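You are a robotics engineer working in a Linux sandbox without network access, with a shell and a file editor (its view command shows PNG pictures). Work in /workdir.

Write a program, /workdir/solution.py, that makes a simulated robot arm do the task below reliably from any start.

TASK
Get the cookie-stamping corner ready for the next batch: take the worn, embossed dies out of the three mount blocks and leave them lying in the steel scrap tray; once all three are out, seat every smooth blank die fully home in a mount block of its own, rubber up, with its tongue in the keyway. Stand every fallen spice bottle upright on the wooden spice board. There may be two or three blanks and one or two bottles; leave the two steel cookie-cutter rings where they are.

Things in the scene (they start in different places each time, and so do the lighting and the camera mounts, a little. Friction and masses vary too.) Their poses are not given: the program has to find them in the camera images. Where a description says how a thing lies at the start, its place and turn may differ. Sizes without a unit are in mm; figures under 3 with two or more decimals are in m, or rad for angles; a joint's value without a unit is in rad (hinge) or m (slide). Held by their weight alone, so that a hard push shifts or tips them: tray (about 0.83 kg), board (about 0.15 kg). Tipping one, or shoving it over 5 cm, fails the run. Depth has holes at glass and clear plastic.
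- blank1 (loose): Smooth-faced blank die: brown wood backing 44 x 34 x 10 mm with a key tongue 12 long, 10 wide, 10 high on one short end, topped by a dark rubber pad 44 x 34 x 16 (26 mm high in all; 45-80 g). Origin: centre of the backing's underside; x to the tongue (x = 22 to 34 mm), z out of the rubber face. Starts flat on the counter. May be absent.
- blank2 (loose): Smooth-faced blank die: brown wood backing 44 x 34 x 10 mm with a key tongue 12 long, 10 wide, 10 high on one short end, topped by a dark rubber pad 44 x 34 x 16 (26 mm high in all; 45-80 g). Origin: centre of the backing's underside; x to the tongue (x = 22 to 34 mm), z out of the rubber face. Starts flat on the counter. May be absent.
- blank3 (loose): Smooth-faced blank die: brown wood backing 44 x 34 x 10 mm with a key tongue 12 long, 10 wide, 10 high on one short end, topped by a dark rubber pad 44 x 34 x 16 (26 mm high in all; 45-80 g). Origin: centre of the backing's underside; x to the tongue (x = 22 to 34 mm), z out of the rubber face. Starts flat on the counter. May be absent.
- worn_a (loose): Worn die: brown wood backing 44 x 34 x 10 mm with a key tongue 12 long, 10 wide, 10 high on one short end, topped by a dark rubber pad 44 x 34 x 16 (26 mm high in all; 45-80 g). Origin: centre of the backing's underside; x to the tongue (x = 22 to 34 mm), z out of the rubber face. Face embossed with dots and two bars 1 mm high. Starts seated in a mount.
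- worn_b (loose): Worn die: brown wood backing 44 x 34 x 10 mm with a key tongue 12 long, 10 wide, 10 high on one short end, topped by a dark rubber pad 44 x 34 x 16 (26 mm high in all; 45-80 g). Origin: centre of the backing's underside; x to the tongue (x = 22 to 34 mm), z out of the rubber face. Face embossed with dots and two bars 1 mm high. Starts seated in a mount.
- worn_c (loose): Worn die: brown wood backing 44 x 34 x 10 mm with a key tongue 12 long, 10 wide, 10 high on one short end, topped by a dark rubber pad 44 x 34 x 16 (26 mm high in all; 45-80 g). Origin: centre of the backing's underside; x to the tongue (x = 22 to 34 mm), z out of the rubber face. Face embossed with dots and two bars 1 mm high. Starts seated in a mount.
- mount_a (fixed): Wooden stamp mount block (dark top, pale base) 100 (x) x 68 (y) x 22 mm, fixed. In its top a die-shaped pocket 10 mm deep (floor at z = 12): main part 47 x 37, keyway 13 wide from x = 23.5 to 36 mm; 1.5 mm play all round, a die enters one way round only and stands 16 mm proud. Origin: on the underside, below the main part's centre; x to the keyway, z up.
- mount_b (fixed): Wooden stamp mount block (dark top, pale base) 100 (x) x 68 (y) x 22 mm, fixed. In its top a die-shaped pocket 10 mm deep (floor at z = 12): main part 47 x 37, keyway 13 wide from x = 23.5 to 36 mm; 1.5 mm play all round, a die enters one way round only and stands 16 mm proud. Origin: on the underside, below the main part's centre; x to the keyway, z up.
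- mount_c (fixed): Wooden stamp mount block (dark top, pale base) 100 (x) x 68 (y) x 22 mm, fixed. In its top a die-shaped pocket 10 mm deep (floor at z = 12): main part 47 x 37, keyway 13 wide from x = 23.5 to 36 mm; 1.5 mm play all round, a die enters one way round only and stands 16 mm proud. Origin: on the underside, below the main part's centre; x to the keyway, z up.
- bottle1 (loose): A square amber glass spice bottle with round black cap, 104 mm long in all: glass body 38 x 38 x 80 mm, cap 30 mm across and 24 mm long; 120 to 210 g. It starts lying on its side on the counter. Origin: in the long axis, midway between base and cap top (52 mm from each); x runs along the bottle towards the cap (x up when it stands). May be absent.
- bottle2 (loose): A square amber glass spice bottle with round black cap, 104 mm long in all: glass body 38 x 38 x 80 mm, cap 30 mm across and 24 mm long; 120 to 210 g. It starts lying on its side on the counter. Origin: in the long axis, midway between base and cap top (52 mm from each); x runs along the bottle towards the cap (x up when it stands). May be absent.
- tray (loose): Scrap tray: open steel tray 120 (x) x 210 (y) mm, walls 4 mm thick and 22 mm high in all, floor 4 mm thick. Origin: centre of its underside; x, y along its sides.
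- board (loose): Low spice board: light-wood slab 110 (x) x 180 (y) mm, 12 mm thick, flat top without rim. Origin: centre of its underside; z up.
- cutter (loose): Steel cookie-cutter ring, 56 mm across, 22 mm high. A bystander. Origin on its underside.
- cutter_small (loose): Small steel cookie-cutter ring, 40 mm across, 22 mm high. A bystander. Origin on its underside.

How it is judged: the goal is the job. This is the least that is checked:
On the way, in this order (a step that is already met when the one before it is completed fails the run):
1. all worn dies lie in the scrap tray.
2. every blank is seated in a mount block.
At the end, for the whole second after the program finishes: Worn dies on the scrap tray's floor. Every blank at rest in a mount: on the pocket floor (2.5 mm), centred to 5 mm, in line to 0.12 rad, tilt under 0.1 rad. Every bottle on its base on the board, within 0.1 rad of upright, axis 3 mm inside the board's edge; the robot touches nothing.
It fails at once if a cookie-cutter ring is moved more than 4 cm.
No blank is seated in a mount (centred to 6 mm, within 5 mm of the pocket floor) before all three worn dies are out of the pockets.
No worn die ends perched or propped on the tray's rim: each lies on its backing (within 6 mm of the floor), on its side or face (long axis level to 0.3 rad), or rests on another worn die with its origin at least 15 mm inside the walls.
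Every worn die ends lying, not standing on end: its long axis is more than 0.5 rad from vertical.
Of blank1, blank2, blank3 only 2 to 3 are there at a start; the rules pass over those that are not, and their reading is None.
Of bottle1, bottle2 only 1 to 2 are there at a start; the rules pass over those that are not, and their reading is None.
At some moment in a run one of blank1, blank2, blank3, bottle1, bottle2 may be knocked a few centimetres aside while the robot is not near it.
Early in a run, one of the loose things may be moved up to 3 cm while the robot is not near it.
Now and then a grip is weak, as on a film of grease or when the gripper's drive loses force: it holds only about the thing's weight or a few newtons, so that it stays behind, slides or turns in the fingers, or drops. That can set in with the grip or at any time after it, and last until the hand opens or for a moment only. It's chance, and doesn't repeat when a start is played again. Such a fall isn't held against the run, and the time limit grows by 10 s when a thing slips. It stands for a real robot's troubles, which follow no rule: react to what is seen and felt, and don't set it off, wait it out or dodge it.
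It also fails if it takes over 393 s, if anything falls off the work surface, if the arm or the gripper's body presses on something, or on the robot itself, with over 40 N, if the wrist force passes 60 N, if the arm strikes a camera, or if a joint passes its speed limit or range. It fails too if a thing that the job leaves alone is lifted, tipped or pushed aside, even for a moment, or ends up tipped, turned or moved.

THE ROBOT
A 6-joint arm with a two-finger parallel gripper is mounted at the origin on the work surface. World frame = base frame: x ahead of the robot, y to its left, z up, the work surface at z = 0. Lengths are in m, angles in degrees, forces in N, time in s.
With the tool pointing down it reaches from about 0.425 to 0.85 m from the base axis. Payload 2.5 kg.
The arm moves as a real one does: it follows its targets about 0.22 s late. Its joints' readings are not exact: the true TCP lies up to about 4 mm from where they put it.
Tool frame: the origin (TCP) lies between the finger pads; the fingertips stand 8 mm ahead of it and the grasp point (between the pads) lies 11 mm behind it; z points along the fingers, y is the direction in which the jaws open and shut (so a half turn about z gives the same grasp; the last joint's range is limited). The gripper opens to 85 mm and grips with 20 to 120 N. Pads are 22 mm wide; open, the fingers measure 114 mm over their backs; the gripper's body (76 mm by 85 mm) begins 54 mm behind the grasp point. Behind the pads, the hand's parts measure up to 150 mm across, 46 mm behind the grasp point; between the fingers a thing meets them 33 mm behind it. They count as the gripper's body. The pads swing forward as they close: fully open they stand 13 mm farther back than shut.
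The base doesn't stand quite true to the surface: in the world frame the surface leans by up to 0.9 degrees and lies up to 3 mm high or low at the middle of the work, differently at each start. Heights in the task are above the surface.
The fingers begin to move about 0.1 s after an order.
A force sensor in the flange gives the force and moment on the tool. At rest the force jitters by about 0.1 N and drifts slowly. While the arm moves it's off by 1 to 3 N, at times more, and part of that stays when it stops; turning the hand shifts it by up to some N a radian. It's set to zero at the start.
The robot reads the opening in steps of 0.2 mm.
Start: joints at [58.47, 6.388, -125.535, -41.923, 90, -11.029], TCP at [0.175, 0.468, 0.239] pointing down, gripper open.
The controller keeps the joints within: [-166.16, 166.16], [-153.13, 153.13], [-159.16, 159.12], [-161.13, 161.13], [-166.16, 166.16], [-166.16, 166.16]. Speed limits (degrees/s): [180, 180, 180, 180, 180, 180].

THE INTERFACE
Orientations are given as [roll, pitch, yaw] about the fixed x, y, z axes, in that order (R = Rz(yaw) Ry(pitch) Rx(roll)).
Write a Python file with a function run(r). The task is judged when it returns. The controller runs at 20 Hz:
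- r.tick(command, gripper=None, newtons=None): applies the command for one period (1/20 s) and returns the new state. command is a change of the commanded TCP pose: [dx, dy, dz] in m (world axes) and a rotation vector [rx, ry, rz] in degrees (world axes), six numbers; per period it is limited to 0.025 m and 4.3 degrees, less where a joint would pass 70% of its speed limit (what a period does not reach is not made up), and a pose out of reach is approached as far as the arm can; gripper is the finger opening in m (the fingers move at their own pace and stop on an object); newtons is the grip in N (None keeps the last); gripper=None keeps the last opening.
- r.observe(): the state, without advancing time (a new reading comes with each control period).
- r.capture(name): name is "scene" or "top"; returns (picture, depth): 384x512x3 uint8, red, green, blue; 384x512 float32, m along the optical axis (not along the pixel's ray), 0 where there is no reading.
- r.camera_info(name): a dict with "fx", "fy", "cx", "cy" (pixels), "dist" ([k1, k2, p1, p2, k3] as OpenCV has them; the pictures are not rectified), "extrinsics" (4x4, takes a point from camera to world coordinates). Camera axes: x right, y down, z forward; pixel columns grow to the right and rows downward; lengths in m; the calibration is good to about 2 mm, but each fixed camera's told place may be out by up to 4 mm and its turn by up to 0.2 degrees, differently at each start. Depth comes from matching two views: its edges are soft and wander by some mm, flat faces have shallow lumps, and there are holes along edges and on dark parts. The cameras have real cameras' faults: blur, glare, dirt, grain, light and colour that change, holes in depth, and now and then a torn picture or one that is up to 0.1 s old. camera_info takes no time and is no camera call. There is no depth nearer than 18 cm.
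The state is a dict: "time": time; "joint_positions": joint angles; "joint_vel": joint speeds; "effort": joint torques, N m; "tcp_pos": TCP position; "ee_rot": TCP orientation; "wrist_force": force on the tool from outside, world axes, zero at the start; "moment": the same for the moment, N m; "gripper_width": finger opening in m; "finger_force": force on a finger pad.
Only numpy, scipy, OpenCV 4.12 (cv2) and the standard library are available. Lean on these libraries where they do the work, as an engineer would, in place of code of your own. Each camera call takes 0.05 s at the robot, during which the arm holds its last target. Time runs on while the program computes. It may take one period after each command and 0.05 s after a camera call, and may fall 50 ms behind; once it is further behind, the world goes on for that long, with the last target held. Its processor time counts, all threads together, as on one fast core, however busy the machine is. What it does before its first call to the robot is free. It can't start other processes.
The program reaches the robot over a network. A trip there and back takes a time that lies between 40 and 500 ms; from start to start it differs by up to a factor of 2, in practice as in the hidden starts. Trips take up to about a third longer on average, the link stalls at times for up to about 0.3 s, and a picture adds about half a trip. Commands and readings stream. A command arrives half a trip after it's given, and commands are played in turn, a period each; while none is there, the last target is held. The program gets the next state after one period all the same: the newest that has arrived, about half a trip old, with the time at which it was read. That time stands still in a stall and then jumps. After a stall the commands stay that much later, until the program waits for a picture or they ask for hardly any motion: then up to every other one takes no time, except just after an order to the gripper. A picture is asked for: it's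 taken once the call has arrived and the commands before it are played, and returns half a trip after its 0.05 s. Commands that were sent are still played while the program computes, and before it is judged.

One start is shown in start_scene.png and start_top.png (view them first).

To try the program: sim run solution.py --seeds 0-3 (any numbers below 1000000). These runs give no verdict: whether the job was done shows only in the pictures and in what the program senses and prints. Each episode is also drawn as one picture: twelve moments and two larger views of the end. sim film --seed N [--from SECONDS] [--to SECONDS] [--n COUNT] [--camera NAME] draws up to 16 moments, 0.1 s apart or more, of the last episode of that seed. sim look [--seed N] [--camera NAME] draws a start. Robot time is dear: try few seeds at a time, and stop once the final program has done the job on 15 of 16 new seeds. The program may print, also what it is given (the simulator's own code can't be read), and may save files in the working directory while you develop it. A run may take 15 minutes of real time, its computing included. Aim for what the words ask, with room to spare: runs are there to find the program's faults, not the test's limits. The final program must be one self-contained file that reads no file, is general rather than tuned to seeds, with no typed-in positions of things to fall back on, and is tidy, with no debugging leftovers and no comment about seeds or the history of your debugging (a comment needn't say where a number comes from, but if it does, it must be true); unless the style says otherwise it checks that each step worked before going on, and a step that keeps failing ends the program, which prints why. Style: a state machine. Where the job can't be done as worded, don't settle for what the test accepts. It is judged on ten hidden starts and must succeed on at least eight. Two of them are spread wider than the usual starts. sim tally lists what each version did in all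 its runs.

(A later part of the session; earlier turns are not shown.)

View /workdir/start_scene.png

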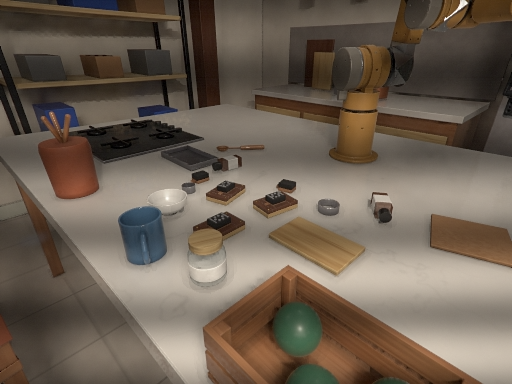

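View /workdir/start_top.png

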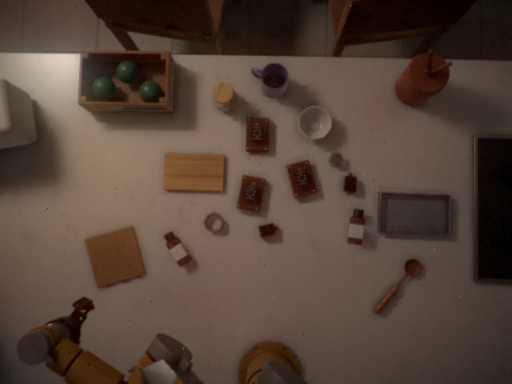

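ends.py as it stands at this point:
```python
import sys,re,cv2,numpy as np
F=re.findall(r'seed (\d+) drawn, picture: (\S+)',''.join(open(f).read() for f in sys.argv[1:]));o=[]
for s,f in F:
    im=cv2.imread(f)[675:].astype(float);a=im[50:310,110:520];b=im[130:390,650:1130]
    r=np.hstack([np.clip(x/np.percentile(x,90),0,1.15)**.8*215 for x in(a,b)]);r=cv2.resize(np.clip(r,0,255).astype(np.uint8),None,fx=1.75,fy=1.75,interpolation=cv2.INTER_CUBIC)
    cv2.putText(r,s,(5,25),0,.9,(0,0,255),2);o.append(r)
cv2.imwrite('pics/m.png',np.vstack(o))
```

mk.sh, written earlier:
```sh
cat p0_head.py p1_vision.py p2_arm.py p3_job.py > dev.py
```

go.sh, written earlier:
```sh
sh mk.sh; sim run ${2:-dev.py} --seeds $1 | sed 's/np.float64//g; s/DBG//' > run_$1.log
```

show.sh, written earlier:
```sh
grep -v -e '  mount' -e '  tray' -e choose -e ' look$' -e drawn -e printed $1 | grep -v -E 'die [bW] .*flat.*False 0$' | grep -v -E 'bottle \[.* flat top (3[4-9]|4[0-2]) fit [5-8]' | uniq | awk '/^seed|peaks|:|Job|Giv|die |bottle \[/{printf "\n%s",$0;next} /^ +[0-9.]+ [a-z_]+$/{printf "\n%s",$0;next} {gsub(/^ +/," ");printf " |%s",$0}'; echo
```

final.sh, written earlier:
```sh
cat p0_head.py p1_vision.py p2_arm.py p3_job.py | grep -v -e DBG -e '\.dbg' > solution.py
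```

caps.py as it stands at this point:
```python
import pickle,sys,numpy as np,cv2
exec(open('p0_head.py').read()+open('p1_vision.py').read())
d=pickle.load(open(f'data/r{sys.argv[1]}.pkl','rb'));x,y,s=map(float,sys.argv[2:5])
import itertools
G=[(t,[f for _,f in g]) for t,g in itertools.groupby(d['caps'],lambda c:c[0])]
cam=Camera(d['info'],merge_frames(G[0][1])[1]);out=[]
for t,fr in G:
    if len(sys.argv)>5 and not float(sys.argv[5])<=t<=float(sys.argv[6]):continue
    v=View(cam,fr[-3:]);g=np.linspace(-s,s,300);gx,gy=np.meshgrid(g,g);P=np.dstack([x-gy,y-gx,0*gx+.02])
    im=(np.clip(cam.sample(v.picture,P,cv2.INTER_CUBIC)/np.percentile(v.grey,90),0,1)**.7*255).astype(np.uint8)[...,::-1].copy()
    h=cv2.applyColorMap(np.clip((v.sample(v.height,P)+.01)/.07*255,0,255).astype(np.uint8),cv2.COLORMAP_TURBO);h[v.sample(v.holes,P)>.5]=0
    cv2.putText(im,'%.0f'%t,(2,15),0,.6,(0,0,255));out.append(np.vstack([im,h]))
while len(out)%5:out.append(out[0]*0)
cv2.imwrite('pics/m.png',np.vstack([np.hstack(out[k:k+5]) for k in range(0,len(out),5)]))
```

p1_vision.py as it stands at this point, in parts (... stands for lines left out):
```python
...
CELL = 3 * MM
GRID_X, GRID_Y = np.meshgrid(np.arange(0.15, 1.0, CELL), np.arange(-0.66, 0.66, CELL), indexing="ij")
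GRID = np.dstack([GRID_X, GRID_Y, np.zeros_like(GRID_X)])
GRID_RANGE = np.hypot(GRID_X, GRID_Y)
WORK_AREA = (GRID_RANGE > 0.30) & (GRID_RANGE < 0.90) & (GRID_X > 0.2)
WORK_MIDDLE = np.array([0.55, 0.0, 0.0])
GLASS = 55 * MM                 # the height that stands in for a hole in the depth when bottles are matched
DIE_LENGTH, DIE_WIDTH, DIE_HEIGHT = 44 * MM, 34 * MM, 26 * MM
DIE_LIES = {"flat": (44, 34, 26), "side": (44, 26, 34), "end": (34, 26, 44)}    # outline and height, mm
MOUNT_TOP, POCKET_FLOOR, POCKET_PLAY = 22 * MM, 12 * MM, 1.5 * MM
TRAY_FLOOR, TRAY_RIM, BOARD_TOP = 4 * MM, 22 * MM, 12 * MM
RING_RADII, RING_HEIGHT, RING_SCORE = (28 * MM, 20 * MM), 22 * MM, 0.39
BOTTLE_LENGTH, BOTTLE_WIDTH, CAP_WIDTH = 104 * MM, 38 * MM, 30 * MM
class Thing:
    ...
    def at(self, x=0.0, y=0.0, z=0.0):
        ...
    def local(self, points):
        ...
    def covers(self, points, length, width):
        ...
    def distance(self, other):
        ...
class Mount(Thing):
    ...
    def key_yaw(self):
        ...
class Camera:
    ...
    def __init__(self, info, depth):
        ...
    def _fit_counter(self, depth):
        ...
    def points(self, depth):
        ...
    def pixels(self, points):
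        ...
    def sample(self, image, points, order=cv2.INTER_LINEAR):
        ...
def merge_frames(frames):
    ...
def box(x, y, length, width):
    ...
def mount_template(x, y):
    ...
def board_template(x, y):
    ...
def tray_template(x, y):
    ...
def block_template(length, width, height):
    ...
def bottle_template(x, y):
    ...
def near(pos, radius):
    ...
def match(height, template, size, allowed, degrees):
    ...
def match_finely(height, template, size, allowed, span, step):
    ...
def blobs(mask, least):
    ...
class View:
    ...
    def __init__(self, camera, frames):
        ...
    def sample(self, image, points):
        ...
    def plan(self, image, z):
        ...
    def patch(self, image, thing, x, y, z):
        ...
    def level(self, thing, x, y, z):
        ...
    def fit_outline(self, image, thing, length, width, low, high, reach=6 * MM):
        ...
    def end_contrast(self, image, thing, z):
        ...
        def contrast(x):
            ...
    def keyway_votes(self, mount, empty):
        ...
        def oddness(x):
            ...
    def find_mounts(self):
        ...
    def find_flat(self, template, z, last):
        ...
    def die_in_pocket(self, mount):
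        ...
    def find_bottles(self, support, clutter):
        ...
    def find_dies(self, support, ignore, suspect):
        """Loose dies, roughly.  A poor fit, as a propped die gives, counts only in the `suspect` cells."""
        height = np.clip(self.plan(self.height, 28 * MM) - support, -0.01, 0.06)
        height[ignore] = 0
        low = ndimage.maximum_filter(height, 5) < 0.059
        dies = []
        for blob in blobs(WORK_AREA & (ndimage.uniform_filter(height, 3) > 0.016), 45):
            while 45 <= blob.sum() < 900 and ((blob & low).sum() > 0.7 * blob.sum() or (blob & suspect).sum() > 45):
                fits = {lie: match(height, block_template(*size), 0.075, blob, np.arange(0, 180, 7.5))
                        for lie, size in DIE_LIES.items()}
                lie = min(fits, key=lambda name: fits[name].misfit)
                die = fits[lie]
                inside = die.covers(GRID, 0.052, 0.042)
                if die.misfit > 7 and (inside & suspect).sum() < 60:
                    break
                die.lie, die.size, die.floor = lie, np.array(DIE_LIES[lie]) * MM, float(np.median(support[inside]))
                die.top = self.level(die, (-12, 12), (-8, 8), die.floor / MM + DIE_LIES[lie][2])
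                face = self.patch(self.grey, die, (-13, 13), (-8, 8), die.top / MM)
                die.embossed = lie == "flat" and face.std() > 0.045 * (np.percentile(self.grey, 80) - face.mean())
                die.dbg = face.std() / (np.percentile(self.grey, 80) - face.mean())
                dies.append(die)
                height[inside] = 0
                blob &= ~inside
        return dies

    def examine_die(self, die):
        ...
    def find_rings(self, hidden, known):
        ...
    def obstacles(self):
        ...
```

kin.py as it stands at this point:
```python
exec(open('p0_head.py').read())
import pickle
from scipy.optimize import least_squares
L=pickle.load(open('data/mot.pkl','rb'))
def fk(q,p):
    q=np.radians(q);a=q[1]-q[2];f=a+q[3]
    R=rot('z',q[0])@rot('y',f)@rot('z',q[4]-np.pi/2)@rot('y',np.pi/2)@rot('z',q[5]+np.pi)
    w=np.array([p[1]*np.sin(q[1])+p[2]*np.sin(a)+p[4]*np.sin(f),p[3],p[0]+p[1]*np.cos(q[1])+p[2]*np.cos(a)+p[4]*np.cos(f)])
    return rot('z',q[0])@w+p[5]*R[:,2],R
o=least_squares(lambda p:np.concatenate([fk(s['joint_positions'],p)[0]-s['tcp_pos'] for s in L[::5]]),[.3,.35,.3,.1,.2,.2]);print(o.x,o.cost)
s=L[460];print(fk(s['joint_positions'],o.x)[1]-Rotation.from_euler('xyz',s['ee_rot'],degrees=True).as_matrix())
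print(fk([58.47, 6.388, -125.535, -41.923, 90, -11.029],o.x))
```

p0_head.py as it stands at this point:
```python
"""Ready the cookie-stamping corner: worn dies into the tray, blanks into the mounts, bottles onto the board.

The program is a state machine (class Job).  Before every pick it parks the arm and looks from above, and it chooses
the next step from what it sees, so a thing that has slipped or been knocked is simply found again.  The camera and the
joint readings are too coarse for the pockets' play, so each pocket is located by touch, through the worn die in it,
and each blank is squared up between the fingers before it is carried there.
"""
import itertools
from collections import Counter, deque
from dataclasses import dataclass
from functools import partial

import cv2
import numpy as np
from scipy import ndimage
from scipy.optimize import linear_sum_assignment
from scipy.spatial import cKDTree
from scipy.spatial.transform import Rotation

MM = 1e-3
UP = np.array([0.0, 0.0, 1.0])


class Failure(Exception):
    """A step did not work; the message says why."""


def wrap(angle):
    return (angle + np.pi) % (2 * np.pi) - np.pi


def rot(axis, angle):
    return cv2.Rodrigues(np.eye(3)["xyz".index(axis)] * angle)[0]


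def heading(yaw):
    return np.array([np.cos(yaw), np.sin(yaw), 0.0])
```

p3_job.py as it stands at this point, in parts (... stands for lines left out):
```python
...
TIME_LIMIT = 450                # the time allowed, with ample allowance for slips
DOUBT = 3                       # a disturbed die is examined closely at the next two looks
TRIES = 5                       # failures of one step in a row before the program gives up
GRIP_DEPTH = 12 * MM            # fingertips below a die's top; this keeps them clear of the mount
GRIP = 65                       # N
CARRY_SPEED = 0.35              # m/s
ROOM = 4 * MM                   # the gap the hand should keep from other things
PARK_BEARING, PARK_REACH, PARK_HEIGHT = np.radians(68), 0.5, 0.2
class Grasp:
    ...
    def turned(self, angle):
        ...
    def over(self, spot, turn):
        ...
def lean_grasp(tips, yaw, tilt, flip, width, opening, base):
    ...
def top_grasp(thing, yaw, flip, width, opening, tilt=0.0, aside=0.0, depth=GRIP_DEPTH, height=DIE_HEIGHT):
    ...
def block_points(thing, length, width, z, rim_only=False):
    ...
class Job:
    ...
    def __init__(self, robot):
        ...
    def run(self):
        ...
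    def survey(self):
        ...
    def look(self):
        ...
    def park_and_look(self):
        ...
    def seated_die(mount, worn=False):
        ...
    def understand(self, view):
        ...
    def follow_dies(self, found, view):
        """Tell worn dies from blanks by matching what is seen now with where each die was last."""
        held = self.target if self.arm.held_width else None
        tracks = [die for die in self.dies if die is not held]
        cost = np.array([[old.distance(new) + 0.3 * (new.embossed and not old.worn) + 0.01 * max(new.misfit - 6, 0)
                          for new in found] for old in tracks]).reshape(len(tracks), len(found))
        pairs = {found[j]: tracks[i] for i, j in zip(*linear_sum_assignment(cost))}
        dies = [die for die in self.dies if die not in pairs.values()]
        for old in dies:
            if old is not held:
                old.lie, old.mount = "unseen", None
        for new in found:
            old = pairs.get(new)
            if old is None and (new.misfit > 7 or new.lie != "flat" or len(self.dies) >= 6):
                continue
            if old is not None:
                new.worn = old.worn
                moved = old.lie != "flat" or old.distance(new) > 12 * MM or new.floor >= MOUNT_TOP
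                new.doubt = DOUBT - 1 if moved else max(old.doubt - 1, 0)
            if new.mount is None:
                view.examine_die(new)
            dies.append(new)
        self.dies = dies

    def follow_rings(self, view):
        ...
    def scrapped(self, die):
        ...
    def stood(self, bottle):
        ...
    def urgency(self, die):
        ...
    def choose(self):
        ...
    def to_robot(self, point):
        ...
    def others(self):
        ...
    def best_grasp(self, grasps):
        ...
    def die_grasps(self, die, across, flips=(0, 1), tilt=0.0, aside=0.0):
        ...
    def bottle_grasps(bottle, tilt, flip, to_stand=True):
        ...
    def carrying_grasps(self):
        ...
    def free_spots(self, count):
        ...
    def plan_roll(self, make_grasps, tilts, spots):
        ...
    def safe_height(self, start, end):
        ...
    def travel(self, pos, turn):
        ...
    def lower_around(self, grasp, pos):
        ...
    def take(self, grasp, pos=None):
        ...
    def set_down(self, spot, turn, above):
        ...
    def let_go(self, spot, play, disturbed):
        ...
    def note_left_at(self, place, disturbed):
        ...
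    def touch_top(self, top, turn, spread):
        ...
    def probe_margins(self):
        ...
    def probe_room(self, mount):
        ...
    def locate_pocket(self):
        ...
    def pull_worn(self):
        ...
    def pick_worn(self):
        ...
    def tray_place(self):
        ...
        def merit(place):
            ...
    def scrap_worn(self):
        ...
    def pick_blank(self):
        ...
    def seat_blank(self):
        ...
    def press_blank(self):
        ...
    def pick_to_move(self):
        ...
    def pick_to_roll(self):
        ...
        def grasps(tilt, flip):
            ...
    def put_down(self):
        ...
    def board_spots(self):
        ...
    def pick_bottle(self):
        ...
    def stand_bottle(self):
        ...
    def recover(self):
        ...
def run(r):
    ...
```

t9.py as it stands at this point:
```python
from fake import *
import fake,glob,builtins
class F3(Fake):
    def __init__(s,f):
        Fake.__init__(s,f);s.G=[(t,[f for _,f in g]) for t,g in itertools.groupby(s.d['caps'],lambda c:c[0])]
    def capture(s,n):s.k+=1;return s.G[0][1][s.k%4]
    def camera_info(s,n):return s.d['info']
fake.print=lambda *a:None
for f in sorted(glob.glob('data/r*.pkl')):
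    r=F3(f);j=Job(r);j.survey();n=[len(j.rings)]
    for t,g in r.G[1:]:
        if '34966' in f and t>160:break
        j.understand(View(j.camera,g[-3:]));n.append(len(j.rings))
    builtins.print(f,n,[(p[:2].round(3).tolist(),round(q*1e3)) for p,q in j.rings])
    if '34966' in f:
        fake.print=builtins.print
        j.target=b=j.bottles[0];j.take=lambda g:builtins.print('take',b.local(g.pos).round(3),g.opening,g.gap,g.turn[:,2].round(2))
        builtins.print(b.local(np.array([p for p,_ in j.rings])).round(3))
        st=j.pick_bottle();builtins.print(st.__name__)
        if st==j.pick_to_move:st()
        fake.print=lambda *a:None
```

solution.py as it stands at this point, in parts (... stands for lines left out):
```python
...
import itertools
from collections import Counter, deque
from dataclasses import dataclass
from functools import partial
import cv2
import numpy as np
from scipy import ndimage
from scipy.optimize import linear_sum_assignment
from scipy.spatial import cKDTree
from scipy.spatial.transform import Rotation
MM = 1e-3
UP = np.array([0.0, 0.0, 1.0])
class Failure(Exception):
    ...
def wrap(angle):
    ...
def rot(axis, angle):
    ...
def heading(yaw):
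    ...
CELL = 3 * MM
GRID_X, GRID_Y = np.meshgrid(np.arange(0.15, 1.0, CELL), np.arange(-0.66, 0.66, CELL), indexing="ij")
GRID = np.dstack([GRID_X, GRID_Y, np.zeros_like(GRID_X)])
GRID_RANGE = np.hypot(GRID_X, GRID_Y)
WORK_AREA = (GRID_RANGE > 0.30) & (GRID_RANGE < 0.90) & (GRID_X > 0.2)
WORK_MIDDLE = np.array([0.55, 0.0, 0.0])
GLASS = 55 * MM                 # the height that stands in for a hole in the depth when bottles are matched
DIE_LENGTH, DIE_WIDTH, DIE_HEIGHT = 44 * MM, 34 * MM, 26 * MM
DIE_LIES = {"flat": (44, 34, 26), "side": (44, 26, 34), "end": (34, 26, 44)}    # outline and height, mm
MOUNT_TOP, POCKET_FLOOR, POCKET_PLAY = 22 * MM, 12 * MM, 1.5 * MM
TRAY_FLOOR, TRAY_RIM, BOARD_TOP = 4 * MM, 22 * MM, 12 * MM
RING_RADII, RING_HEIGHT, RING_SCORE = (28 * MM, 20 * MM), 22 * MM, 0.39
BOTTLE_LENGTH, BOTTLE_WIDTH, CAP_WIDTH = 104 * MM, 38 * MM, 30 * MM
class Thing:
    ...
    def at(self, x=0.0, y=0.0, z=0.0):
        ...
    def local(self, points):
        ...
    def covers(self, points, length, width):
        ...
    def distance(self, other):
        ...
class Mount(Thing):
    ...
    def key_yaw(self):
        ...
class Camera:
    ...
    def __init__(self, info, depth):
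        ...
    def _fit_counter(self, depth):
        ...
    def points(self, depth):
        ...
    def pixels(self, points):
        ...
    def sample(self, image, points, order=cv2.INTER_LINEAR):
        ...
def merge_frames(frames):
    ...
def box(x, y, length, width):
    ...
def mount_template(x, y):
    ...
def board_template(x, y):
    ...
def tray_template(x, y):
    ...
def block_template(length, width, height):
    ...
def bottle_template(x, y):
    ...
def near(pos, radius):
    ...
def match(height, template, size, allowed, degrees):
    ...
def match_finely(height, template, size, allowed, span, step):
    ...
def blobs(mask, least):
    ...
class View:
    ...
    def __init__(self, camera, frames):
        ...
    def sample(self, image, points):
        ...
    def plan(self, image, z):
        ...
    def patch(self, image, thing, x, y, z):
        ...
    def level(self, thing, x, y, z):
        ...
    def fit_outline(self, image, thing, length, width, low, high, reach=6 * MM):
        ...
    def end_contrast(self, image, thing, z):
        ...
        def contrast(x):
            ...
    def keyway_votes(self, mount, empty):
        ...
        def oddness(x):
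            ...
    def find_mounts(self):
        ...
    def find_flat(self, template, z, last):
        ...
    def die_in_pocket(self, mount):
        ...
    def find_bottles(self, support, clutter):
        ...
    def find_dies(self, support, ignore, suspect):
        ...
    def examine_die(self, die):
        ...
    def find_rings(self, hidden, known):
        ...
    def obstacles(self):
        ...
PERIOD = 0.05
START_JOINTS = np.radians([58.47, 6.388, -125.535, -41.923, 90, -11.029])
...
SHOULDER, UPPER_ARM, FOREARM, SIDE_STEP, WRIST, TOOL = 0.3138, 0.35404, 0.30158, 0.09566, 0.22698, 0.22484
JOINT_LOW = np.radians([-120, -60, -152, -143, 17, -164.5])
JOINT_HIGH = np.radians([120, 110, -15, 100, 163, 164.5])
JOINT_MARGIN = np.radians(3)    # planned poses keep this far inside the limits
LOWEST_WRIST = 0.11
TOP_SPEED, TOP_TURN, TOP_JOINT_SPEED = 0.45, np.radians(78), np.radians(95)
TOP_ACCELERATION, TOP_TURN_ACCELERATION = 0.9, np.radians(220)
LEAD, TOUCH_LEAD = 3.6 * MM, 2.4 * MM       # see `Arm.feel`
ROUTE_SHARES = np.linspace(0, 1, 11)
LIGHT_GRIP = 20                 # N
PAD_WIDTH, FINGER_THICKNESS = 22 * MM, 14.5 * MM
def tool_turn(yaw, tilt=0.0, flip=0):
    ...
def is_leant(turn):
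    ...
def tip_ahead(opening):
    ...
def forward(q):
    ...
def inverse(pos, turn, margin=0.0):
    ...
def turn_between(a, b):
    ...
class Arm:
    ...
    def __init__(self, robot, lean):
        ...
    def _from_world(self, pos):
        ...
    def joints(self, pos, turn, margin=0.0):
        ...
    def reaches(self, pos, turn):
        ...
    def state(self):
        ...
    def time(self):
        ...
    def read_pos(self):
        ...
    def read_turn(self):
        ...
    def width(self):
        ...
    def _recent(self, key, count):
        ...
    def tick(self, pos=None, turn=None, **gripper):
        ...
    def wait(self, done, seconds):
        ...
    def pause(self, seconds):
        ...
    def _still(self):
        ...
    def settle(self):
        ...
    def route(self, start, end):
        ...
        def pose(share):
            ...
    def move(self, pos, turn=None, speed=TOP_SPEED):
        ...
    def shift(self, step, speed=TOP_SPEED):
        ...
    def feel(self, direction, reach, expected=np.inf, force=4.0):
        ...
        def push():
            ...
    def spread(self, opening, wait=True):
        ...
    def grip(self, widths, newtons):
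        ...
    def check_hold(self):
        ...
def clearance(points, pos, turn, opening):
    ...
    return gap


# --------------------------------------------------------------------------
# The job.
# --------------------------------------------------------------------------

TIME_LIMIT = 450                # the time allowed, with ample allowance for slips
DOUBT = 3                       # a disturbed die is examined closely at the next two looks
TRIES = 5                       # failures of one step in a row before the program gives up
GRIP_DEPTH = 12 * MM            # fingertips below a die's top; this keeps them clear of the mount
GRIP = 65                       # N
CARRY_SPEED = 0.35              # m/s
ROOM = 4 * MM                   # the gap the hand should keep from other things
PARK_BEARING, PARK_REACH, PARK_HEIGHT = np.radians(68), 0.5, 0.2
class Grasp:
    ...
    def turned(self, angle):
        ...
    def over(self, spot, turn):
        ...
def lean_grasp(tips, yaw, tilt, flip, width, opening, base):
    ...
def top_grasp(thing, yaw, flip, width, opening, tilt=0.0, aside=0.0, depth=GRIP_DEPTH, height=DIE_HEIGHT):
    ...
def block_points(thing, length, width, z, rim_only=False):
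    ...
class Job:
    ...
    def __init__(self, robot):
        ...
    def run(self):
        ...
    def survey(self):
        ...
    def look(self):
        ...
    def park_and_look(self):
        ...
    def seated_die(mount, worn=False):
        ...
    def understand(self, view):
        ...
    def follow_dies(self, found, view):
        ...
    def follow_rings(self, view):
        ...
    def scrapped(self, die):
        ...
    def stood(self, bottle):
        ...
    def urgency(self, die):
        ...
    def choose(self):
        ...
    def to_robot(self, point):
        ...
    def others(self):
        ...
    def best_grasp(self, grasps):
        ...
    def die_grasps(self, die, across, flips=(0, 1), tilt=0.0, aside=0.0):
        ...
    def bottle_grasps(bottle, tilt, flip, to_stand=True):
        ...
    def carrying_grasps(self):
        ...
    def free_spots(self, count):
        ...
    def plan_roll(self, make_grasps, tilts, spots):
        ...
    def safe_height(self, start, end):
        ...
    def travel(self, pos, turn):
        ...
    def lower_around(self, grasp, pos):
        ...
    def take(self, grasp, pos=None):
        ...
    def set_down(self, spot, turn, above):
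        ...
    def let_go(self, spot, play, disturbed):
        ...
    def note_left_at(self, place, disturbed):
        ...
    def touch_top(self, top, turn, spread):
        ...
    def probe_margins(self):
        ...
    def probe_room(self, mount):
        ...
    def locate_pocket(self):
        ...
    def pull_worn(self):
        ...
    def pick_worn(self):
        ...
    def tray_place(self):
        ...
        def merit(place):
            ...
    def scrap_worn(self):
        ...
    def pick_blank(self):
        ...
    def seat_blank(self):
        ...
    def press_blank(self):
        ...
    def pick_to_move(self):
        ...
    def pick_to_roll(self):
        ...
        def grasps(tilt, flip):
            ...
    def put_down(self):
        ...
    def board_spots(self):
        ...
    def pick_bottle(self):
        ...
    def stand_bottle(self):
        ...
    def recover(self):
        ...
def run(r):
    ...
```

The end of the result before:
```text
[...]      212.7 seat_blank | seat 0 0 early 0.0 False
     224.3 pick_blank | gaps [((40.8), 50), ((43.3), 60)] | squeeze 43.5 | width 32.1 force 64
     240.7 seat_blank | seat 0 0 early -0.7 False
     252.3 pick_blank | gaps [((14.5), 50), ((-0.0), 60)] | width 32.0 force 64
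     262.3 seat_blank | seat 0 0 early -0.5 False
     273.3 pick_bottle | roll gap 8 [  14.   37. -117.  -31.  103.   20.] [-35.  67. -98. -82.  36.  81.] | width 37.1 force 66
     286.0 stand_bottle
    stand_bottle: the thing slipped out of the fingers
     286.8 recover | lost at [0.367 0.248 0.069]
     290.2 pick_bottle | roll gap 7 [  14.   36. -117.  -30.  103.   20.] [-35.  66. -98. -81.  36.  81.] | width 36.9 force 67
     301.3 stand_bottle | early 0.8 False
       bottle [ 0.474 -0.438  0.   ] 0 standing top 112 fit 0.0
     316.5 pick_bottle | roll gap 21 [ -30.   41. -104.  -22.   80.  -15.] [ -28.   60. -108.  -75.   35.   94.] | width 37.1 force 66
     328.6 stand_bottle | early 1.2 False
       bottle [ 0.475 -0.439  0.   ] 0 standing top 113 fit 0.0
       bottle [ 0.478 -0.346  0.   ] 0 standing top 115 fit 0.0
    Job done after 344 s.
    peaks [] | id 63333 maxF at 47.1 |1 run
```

```bash
cd /workdir && cat p9_dev.py; rm data/r63333.pkl; sed 's/^TIME_LIMIT = 450/TIME_LIMIT = 33/' dev.py > devs.py; sim run devs.py --seeds 204 | grep -e die -e id; python3 caps.py 63333 0.54 0.18 0.1
```

View /workdir/pics/m.png

```text

import pickle
_Job=Job
def run(r):
    log=[];caps=[];tag=['']
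    class W:
        def tick(s,c,**k):
            st=r.tick(c,**k);log.append(dict(st,c=c,k=k,tag=tag[0]));return st
        def capture(s,n):
            f=r.capture(n);caps.append((log[-1]['time'] if log else 0,f));return f
        observe=staticmethod(r.observe);camera_info=staticmethod(r.camera_info)
    of=Arm.feel
    def feel(a,*x,**k):
        a.settle();n=len(log);t=of(a,*x,**k);marks.append((n,len(log),x[0].round(1)));return t
    marks=[];Arm.feel=feel
    j=Job(W())
    try:j.run()
    finally:
        F=np.array([s['wrist_force'] for s in log])
        print('peaks',[(round(log[b-1]['time']),round(float(np.linalg.norm(F[a:b+20]-F[a],axis=1).max()))) for a,b,d in marks if np.linalg.norm(F[a:b+20]-F[a],axis=1).max()>28])
        k=int(abs(r.camera_info('top')['extrinsics'][0][3])*1e8)%100000;print('id',k,'maxF at',log[np.linalg.norm(F,axis=1).argmax()]['time'])
        pickle.dump(dict(log=log,caps=caps,info=r.camera_info('top')),open(f'/workdir/data/r{k}.pkl','wb'))
    DBG   die b [0.416 0.126 0.   ] 45 flat top 26 fit 3.9 emb 0.013 False 0
    DBG   die b [ 0.441 -0.102  0.   ] -30 flat top 26 fit 4.4 emb 0.009 False 0
    DBG   die b [0.484 0.201 0.   ] 108 flat top 26 fit 4.2 emb 0.040 False 0
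    DBG   die b [0.416 0.126 0.   ] 46 flat top 26 fit 3.5 emb 0.014 False 0
    DBG   die b [ 0.441 -0.102  0.   ] -30 flat top 26 fit 3.9 emb 0.015 False 0
    DBG   die b [0.512 0.176 0.   ] 104 flat top 26 fit 4.4 emb 0.070 True [0.0016 0.012  0.3861]
    DBG   die W [0.601 0.226 0.   ] -11 flat top 30 fit 4.3 emb 0.045 False 0
    id 63333 maxF at 14.25
```

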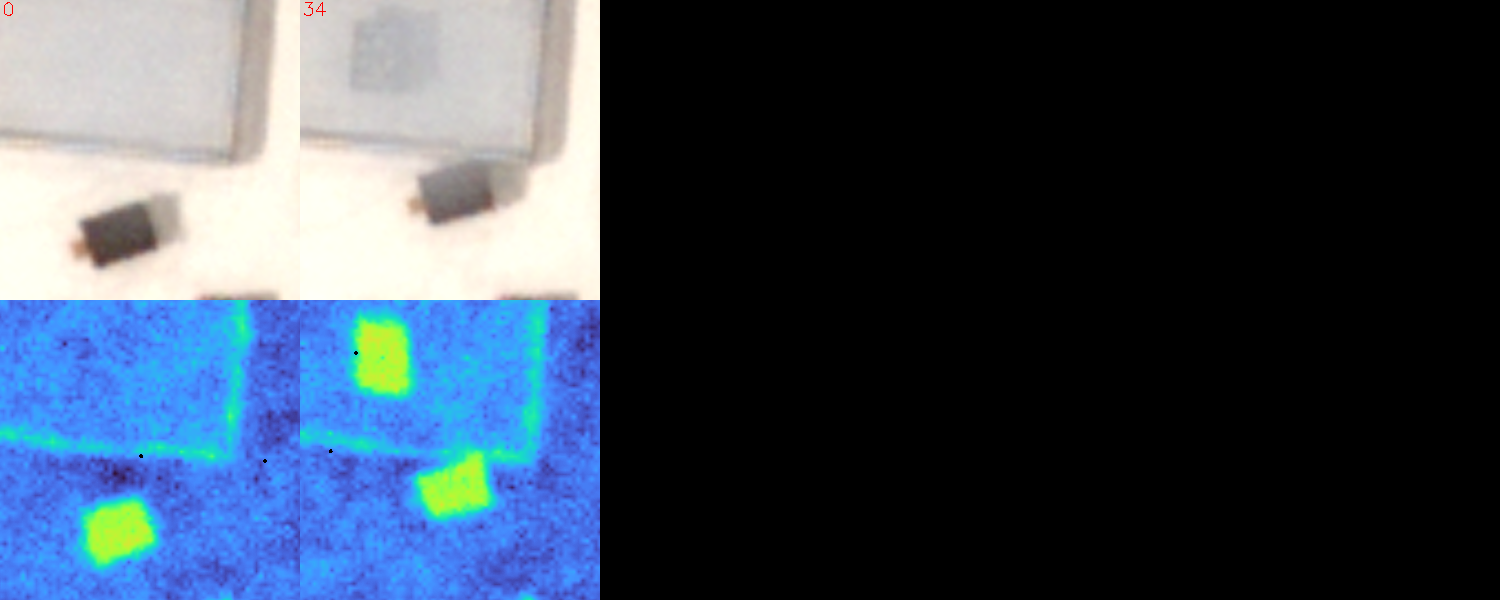

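```bash
cd /workdir && python3 - <<'E'
s=open('p1_vision.py').read()
old=s[s.index("                face = self.patch(self.grey, die"):s.index("                dies.append(die)")]
new='''                face = self.patch(self.grey, die, (-13, 13), (-8, 8), die.top / MM).reshape(9, 9)
                pattern = signal.detrend(signal.detrend(face), axis=0).std()    # glare only adds a slope
                die.embossed = lie == "flat" and pattern > 0.035 * (np.percentile(self.grey, 80) - face.mean())
                die.dbg = pattern / (np.percentile(self.grey, 80) - face.mean())
'''
s=s.replace(old,new);open('p1_vision.py','w').write(s)
s=open('p0_head.py').read().replace("from scipy import ndimage","from scipy import ndimage, signal");open('p0_head.py','w').write(s)
s=open('p3_job.py').read()
old=s[s.index('        """Tell worn dies from blanks'):s.index("        pairs = {")]
new='''        """Tell worn dies from blanks by matching what is seen now with where each die was last.  The pattern on
        a face is too faint to do more than decide between dies that have both moved."""
        def unlikeness(old, new):
            moved = old.distance(new) > 10 * MM
            return (old.distance(new) + moved * (0.03 + 0.04 * (new.embossed and not old.worn))
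                    + 0.01 * max(new.misfit - 6, 0))

        held = self.target if self.arm.held_width else None
        tracks = [die for die in self.dies if die is not held]
        cost = np.array([[unlikeness(old, new) for new in found] for old in tracks]).reshape(len(tracks), len(found))
'''
s=s.replace(old,new);open('p3_job.py','w').write(s)
E
sh mk.sh; cat > t10.py <<'E'
exec(open('t9.py').read().split("fake.print=lambda")[0])
fake.print=lambda *a:None
for f in sorted(glob.glob('data/r*.pkl')):
    r=F3(f);j=Job(r);j.survey();W=[];B=[];X=[]
    for t,g in r.G:
        v=View(j.camera,g[-3:]);j.understand(v)
        ref=np.median(v.picture[v.grey>np.percentile(v.grey,60)],axis=0)
        for d in j.dies:
            if d.mount or d.lie=='unseen' or not hasattr(d,'dbg'):continue
            c=v.patch(v.picture,d,(-15,15),(-10,10),d.top/MM).mean(0)/ref
            if d.lie=='flat':(W if j.tray.covers(d.pos,.12,.21) else B).append((d.dbg,c[0],c[0]-c[2]))
            elif d.lie=='face':X.append((d.dbg,c[0],c[0]-c[2]))
    builtins.print(f,*[n+' '+(str(np.min(a,0).round(3))+str(np.max(a,0).round(3)) if a else '') for n,a in (('W',W),('B',B),('F',X))])
E
python3 t10.py
```

```text
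data/r11811.pkl W [ 0.036  0.196 -0.024][ 0.062  0.232 -0.011] B [0.004 0.174 0.044][0.007 0.322 0.09 ] F 
data/r3028.pkl W [ 0.07   0.275 -0.038][ 0.075  0.28  -0.036] B [0.004 0.21  0.02 ][0.006 0.272 0.055] F 
data/r34966.pkl W [0.058 0.308 0.011][0.099 0.385 0.072] B [0.007 0.181 0.165][0.019 0.239 0.193] F 
data/r40313.pkl W [ 0.053  0.271 -0.02 ][ 0.064  0.291 -0.004] B [0.005 0.05  0.022][0.008 0.126 0.041] F [0.016 0.574 0.361][0.016 0.574 0.361]
data/r43356.pkl W [0.039 0.426 0.136][0.071 0.563 0.218] B [0.005 0.283 0.248][0.008 0.45  0.328] F 
data/r47648.pkl W [ 0.045  0.165 -0.015][0.076 0.2   0.021] B [0.008 0.116 0.024][0.013 0.133 0.053] F 
data/r50474.pkl W [ 0.046  0.201 -0.005][0.065 0.239 0.003] B [0.004 0.128 0.025][0.007 0.188 0.038] F 
data/r60779.pkl W [0.046 0.425 0.103][0.076 0.547 0.153] B [0.005 0.385 0.291][0.006 0.447 0.351] F 
data/r6228.pkl W [ 0.044  0.303 -0.062][ 0.07   0.425 -0.029] B [ 0.003  0.272 -0.047][ 0.057  0.393 -0.003] F 
data/r63333.pkl W [ 0.027  0.646 -0.137][ 0.027  0.646 -0.137] B [ 0.006  0.144 -0.032][0.012 0.386 0.046] F 
data/r70945.pkl W [ 0.062  0.326 -0.055][0.094 0.373 0.   ] B [ 0.006  0.182 -0.012][0.01  0.253 0.016] F 
data/r73939.pkl W [ 0.059  0.336 -0.003][0.091 0.378 0.049] B [0.004 0.191 0.087][0.009 0.291 0.148] F 
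data/r7425.pkl W [0.043 0.264 0.018][0.06  0.309 0.034] B [0.003 0.308 0.17 ][0.006 0.396 0.215] F 
data/r81573.pkl W [0.036 0.233 0.016][0.064 0.251 0.035] B [0.004 0.172 0.081][0.007 0.214 0.1  ] F 
data/r91479.pkl W [ 0.048  0.361 -0.095][ 0.103  0.416 -0.048] B [ 0.007  0.152 -0.04 ][0.062 0.321 0.021] F 
data/r91560.pkl W [ 0.047  0.256 -0.025][ 0.082  0.321 -0.007] B [ 0.005  0.124 -0.003][0.009 0.26  0.045] F
```

```bash
cd /workdir && sed -i 's/pattern > 0.035/pattern > 0.023/' p1_vision.py; grep -e 'seed 20[0-3] drawn' f2.log > /tmp/a; grep -e 'seed 20[5-7] drawn' f2.log > /tmp/b; python3 ends.py /tmp/b; cp pics/m.png pics/m2.png; python3 ends.py /tmp/a; sh go.sh 204 >/dev/null 2>&1; sh show.sh run_204.log
```

View /workdir/pics/m.png

View /workdir/pics/m2.png

```text

seed 204: ran (270.07 s, 13.64 s of it while the program computed)
  peaks (forces smoothed over 0.04 s; joint_speed as a share of its limit): {'wrist_N': 26.23, 'joint_speed': 0.48}
     1.6 locate_pocket | room 16 1 | offset [-6.2  4.9  1.2]
     20.3 pull_worn
     22.7 scrap_worn | early 0.2 False
       die b [0.512 0.176 0.   ] 104 flat top 26 fit 4.6 emb 0.007 True [0.002  0.0092 0.3846]
     34.1 locate_pocket | room 18 1 | offset [-6.1  5.6  0.6]
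     51.0 pull_worn
     53.1 scrap_worn | early 0.4 False
       die b [0.512 0.176 0.   ] 103 flat top 26 fit 4.7 emb 0.009 True [0.0004 0.0046 0.3856]
     65.4 locate_pocket | room 19 1 | offset [-5.8  4.6  0.6]
     81.7 pull_worn
     83.8 scrap_worn
    scrap_worn: the thing slipped out of the fingers
     84.5 recover | lost at [0.667 0.024 0.065]
     88.1 pick_worn | width 32.0 force 64
     97.8 scrap_worn | early 0.7 False
     108.8 pick_blank | gaps [((42.3), 50), ((44.1), 60)] | squeeze 43.5 | width 32.1 force 64
     125.3 seat_blank | seat 0 0 early -0.6 False
     136.3 pick_blank | gaps [((14.5), 50), ((27.0), 60)] | squeeze 43.4 | width 32.0 force 64
     153.2 seat_blank | seat 0 0 early -0.5 False
     164.2 pick_blank | gaps [((-6.6), 50), ((0.5), 60)]
     164.2 pick_to_move | width 42.0 force 65
     174.1 put_down | early 1.0 False
       die b [0.463 0.16  0.   ] 21 flat top 26 fit 4.7 emb 0.007 True [0.0019 0.0007 0.1904]
     184.8 pick_blank | gaps [((19.8), 50), ((25.4), 60)] | squeeze 43.4 | width 32.0 force 64
     201.3 seat_blank | seat 0 0 early -0.4 False
     212.6 pick_bottle | roll gap 3 [  14.   36. -117.  -30.  103.   20.] [-35.  66. -98. -81.  36.  81.] | width 36.9 force 67
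     223.9 stand_bottle | early 0.5 False
       bottle [ 0.474 -0.438  0.   ] 0 standing top 113 fit 0.0
     239.2 pick_bottle | roll gap 8 [ -30.   41. -104.  -22.   80.  -15.] [ -28.   60. -108.  -75.   35.   94.] | width 37.1 force 66
     251.0 stand_bottle | early 1.3 False
       bottle [ 0.475 -0.439  0.   ] 0 standing top 111 fit 0.0
       bottle [ 0.479 -0.348  0.   ] 0 standing top 113 fit 0.0
    Job done after 266 s.
    peaks [] | id 63333 maxF at 14.0667 |1 run
```

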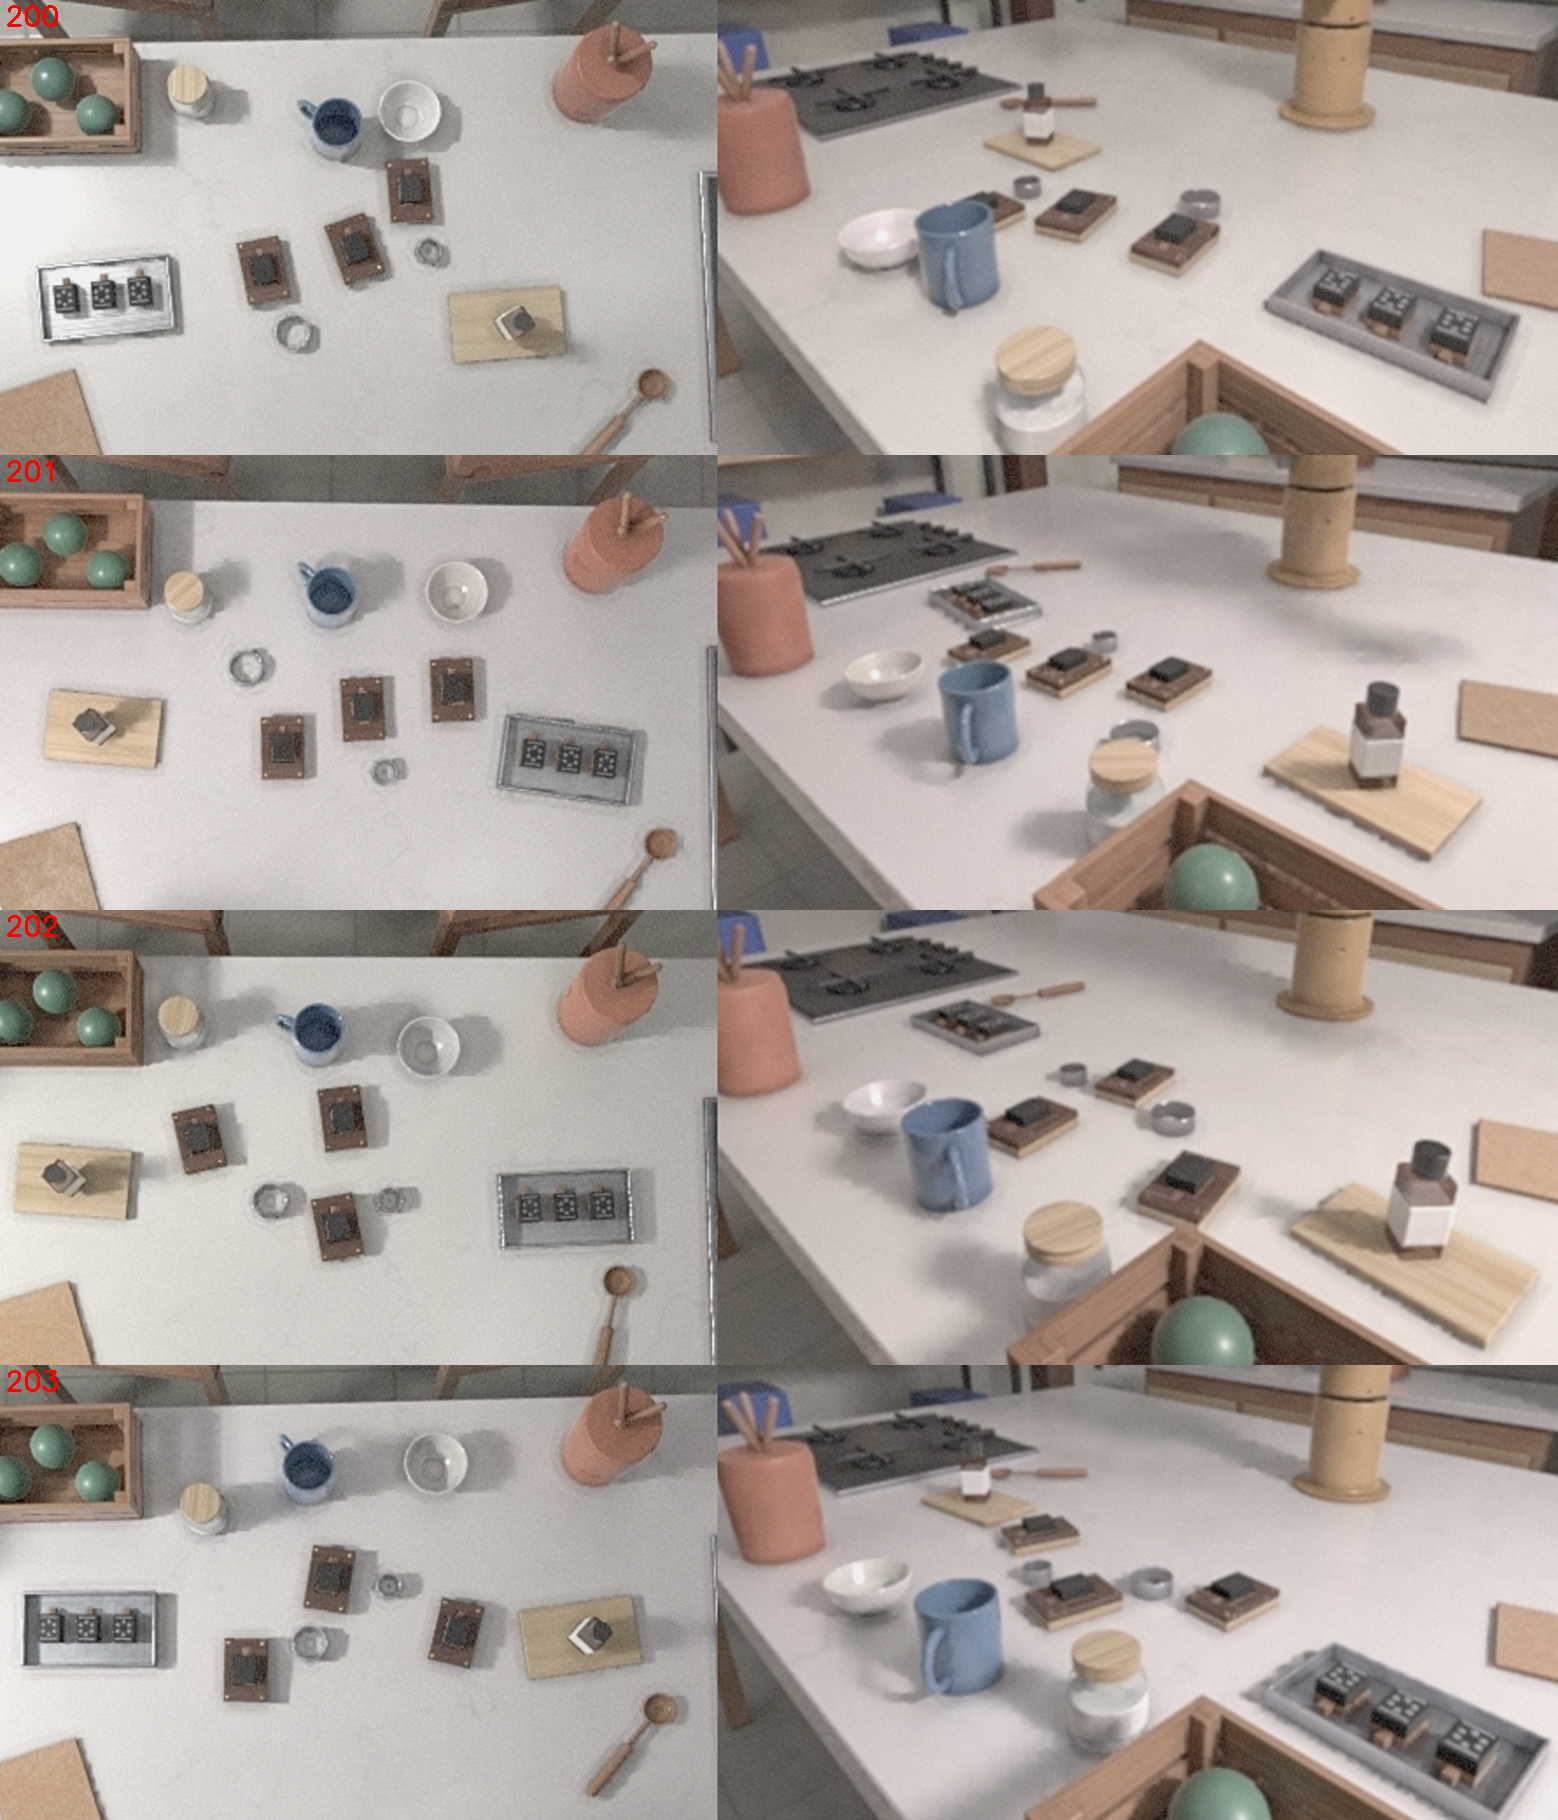

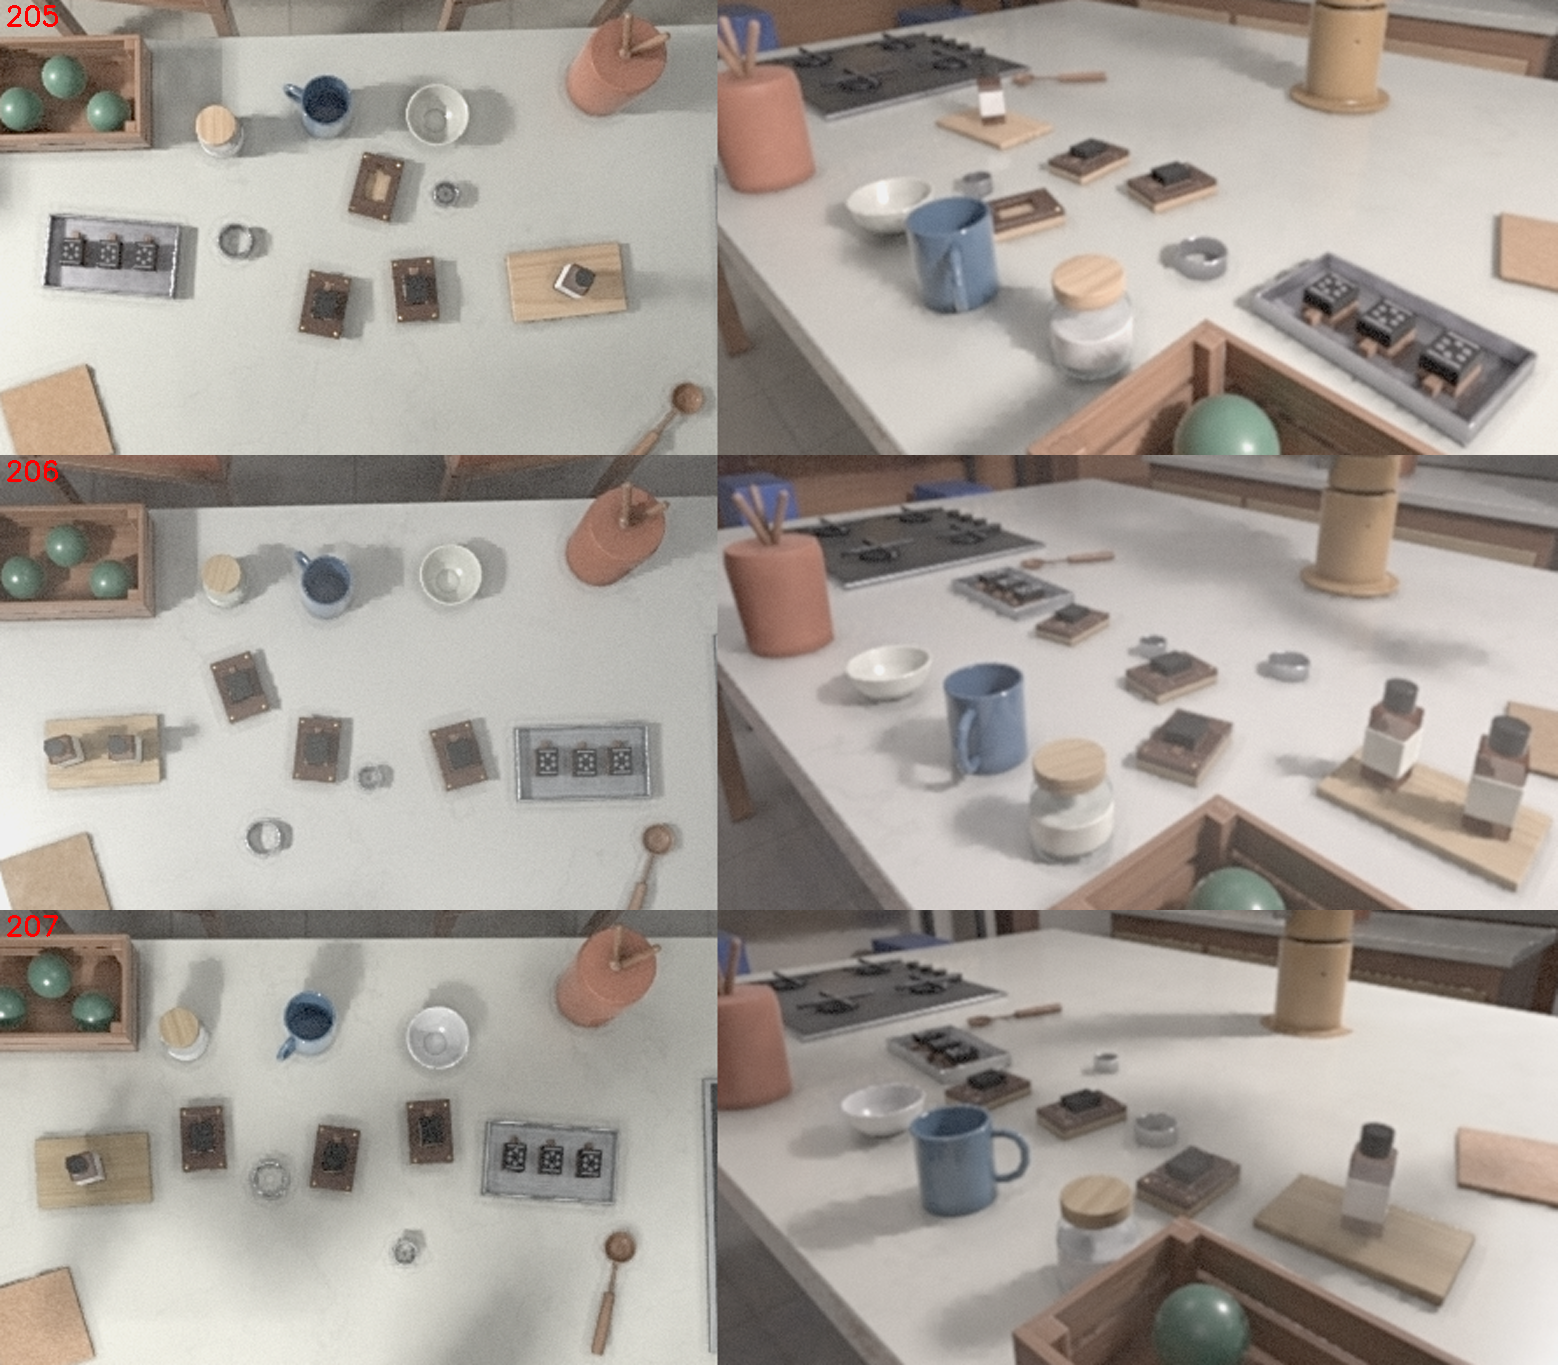

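```bash
cd /workdir && sh final.sh; python3 -c "import solution"; awk 'length>120' solution.py; grep -i -e dbg -e seed solution.py; md5sum solution.py; sim run solution.py --seeds 300-307 | tee f3.log | grep -v -e drawn -e printed
```

```text
3f27b3499f70382d8fab415394e66f6c  solution.py
seed 300: ran (182.62 s, 8.47 s of it while the program computed)
  peaks (forces smoothed over 0.04 s; joint_speed as a share of its limit): {'wrist_N': 27.81, 'joint_speed': 0.52}
    Job done after 179 s.
seed 301: ran (264.3 s, 12.21 s of it while the program computed)
  peaks (forces smoothed over 0.04 s; joint_speed as a share of its limit): {'wrist_N': 27.74, 'joint_speed': 0.42}
    seat_blank: the thing slipped out of the fingers
    Job done after 260 s.
seed 302: ran (232.81 s, 11.29 s of it while the program computed)
  peaks (forces smoothed over 0.04 s; joint_speed as a share of its limit): {'wrist_N': 26.93, 'joint_speed': 0.51}
    Job done after 229 s.
seed 303: stopped at 166.48 s: the force at the wrist passed 60 N (166.48 s, 10.91 s of it while the program computed)
  peaks (forces smoothed over 0.04 s; joint_speed as a share of its limit): {'wrist_N': 61.81, 'joint_speed': 0.42}
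    pick_to_move: the fingers came down on something
    pick_to_move: the fingers came down on something
    pick_to_move: the fingers came down on something
seed 304: ran (247.59 s, 10.94 s of it while the program computed)
  peaks (forces smoothed over 0.04 s; joint_speed as a share of its limit): {'wrist_N': 28.39, 'joint_speed': 0.52}
    scrap_worn: the thing slipped out of the fingers
    Job done after 243 s.
seed 305: ran (251.94 s, 11.51 s of it while the program computed)
  peaks (forces smoothed over 0.04 s; joint_speed as a share of its limit): {'wrist_N': 29.8, 'joint_speed': 0.42}
    Job done after 248 s.
seed 306: ran (218.94 s, 9.28 s of it while the program computed)
  peaks (forces smoothed over 0.04 s; joint_speed as a share of its limit): {'wrist_N': 28.35, 'joint_speed': 0.51}
    seat_blank: the thing slipped out of the fingers
    Job done after 215 s.
seed 307: ran (277.77 s, 11.72 s of it while the program computed)
  peaks (forces smoothed over 0.04 s; joint_speed as a share of its limit): {'wrist_N': 24.94, 'joint_speed': 0.52}
    seat_blank: the blank would not enter the pocket
    Job done after 274 s.
8 run
```

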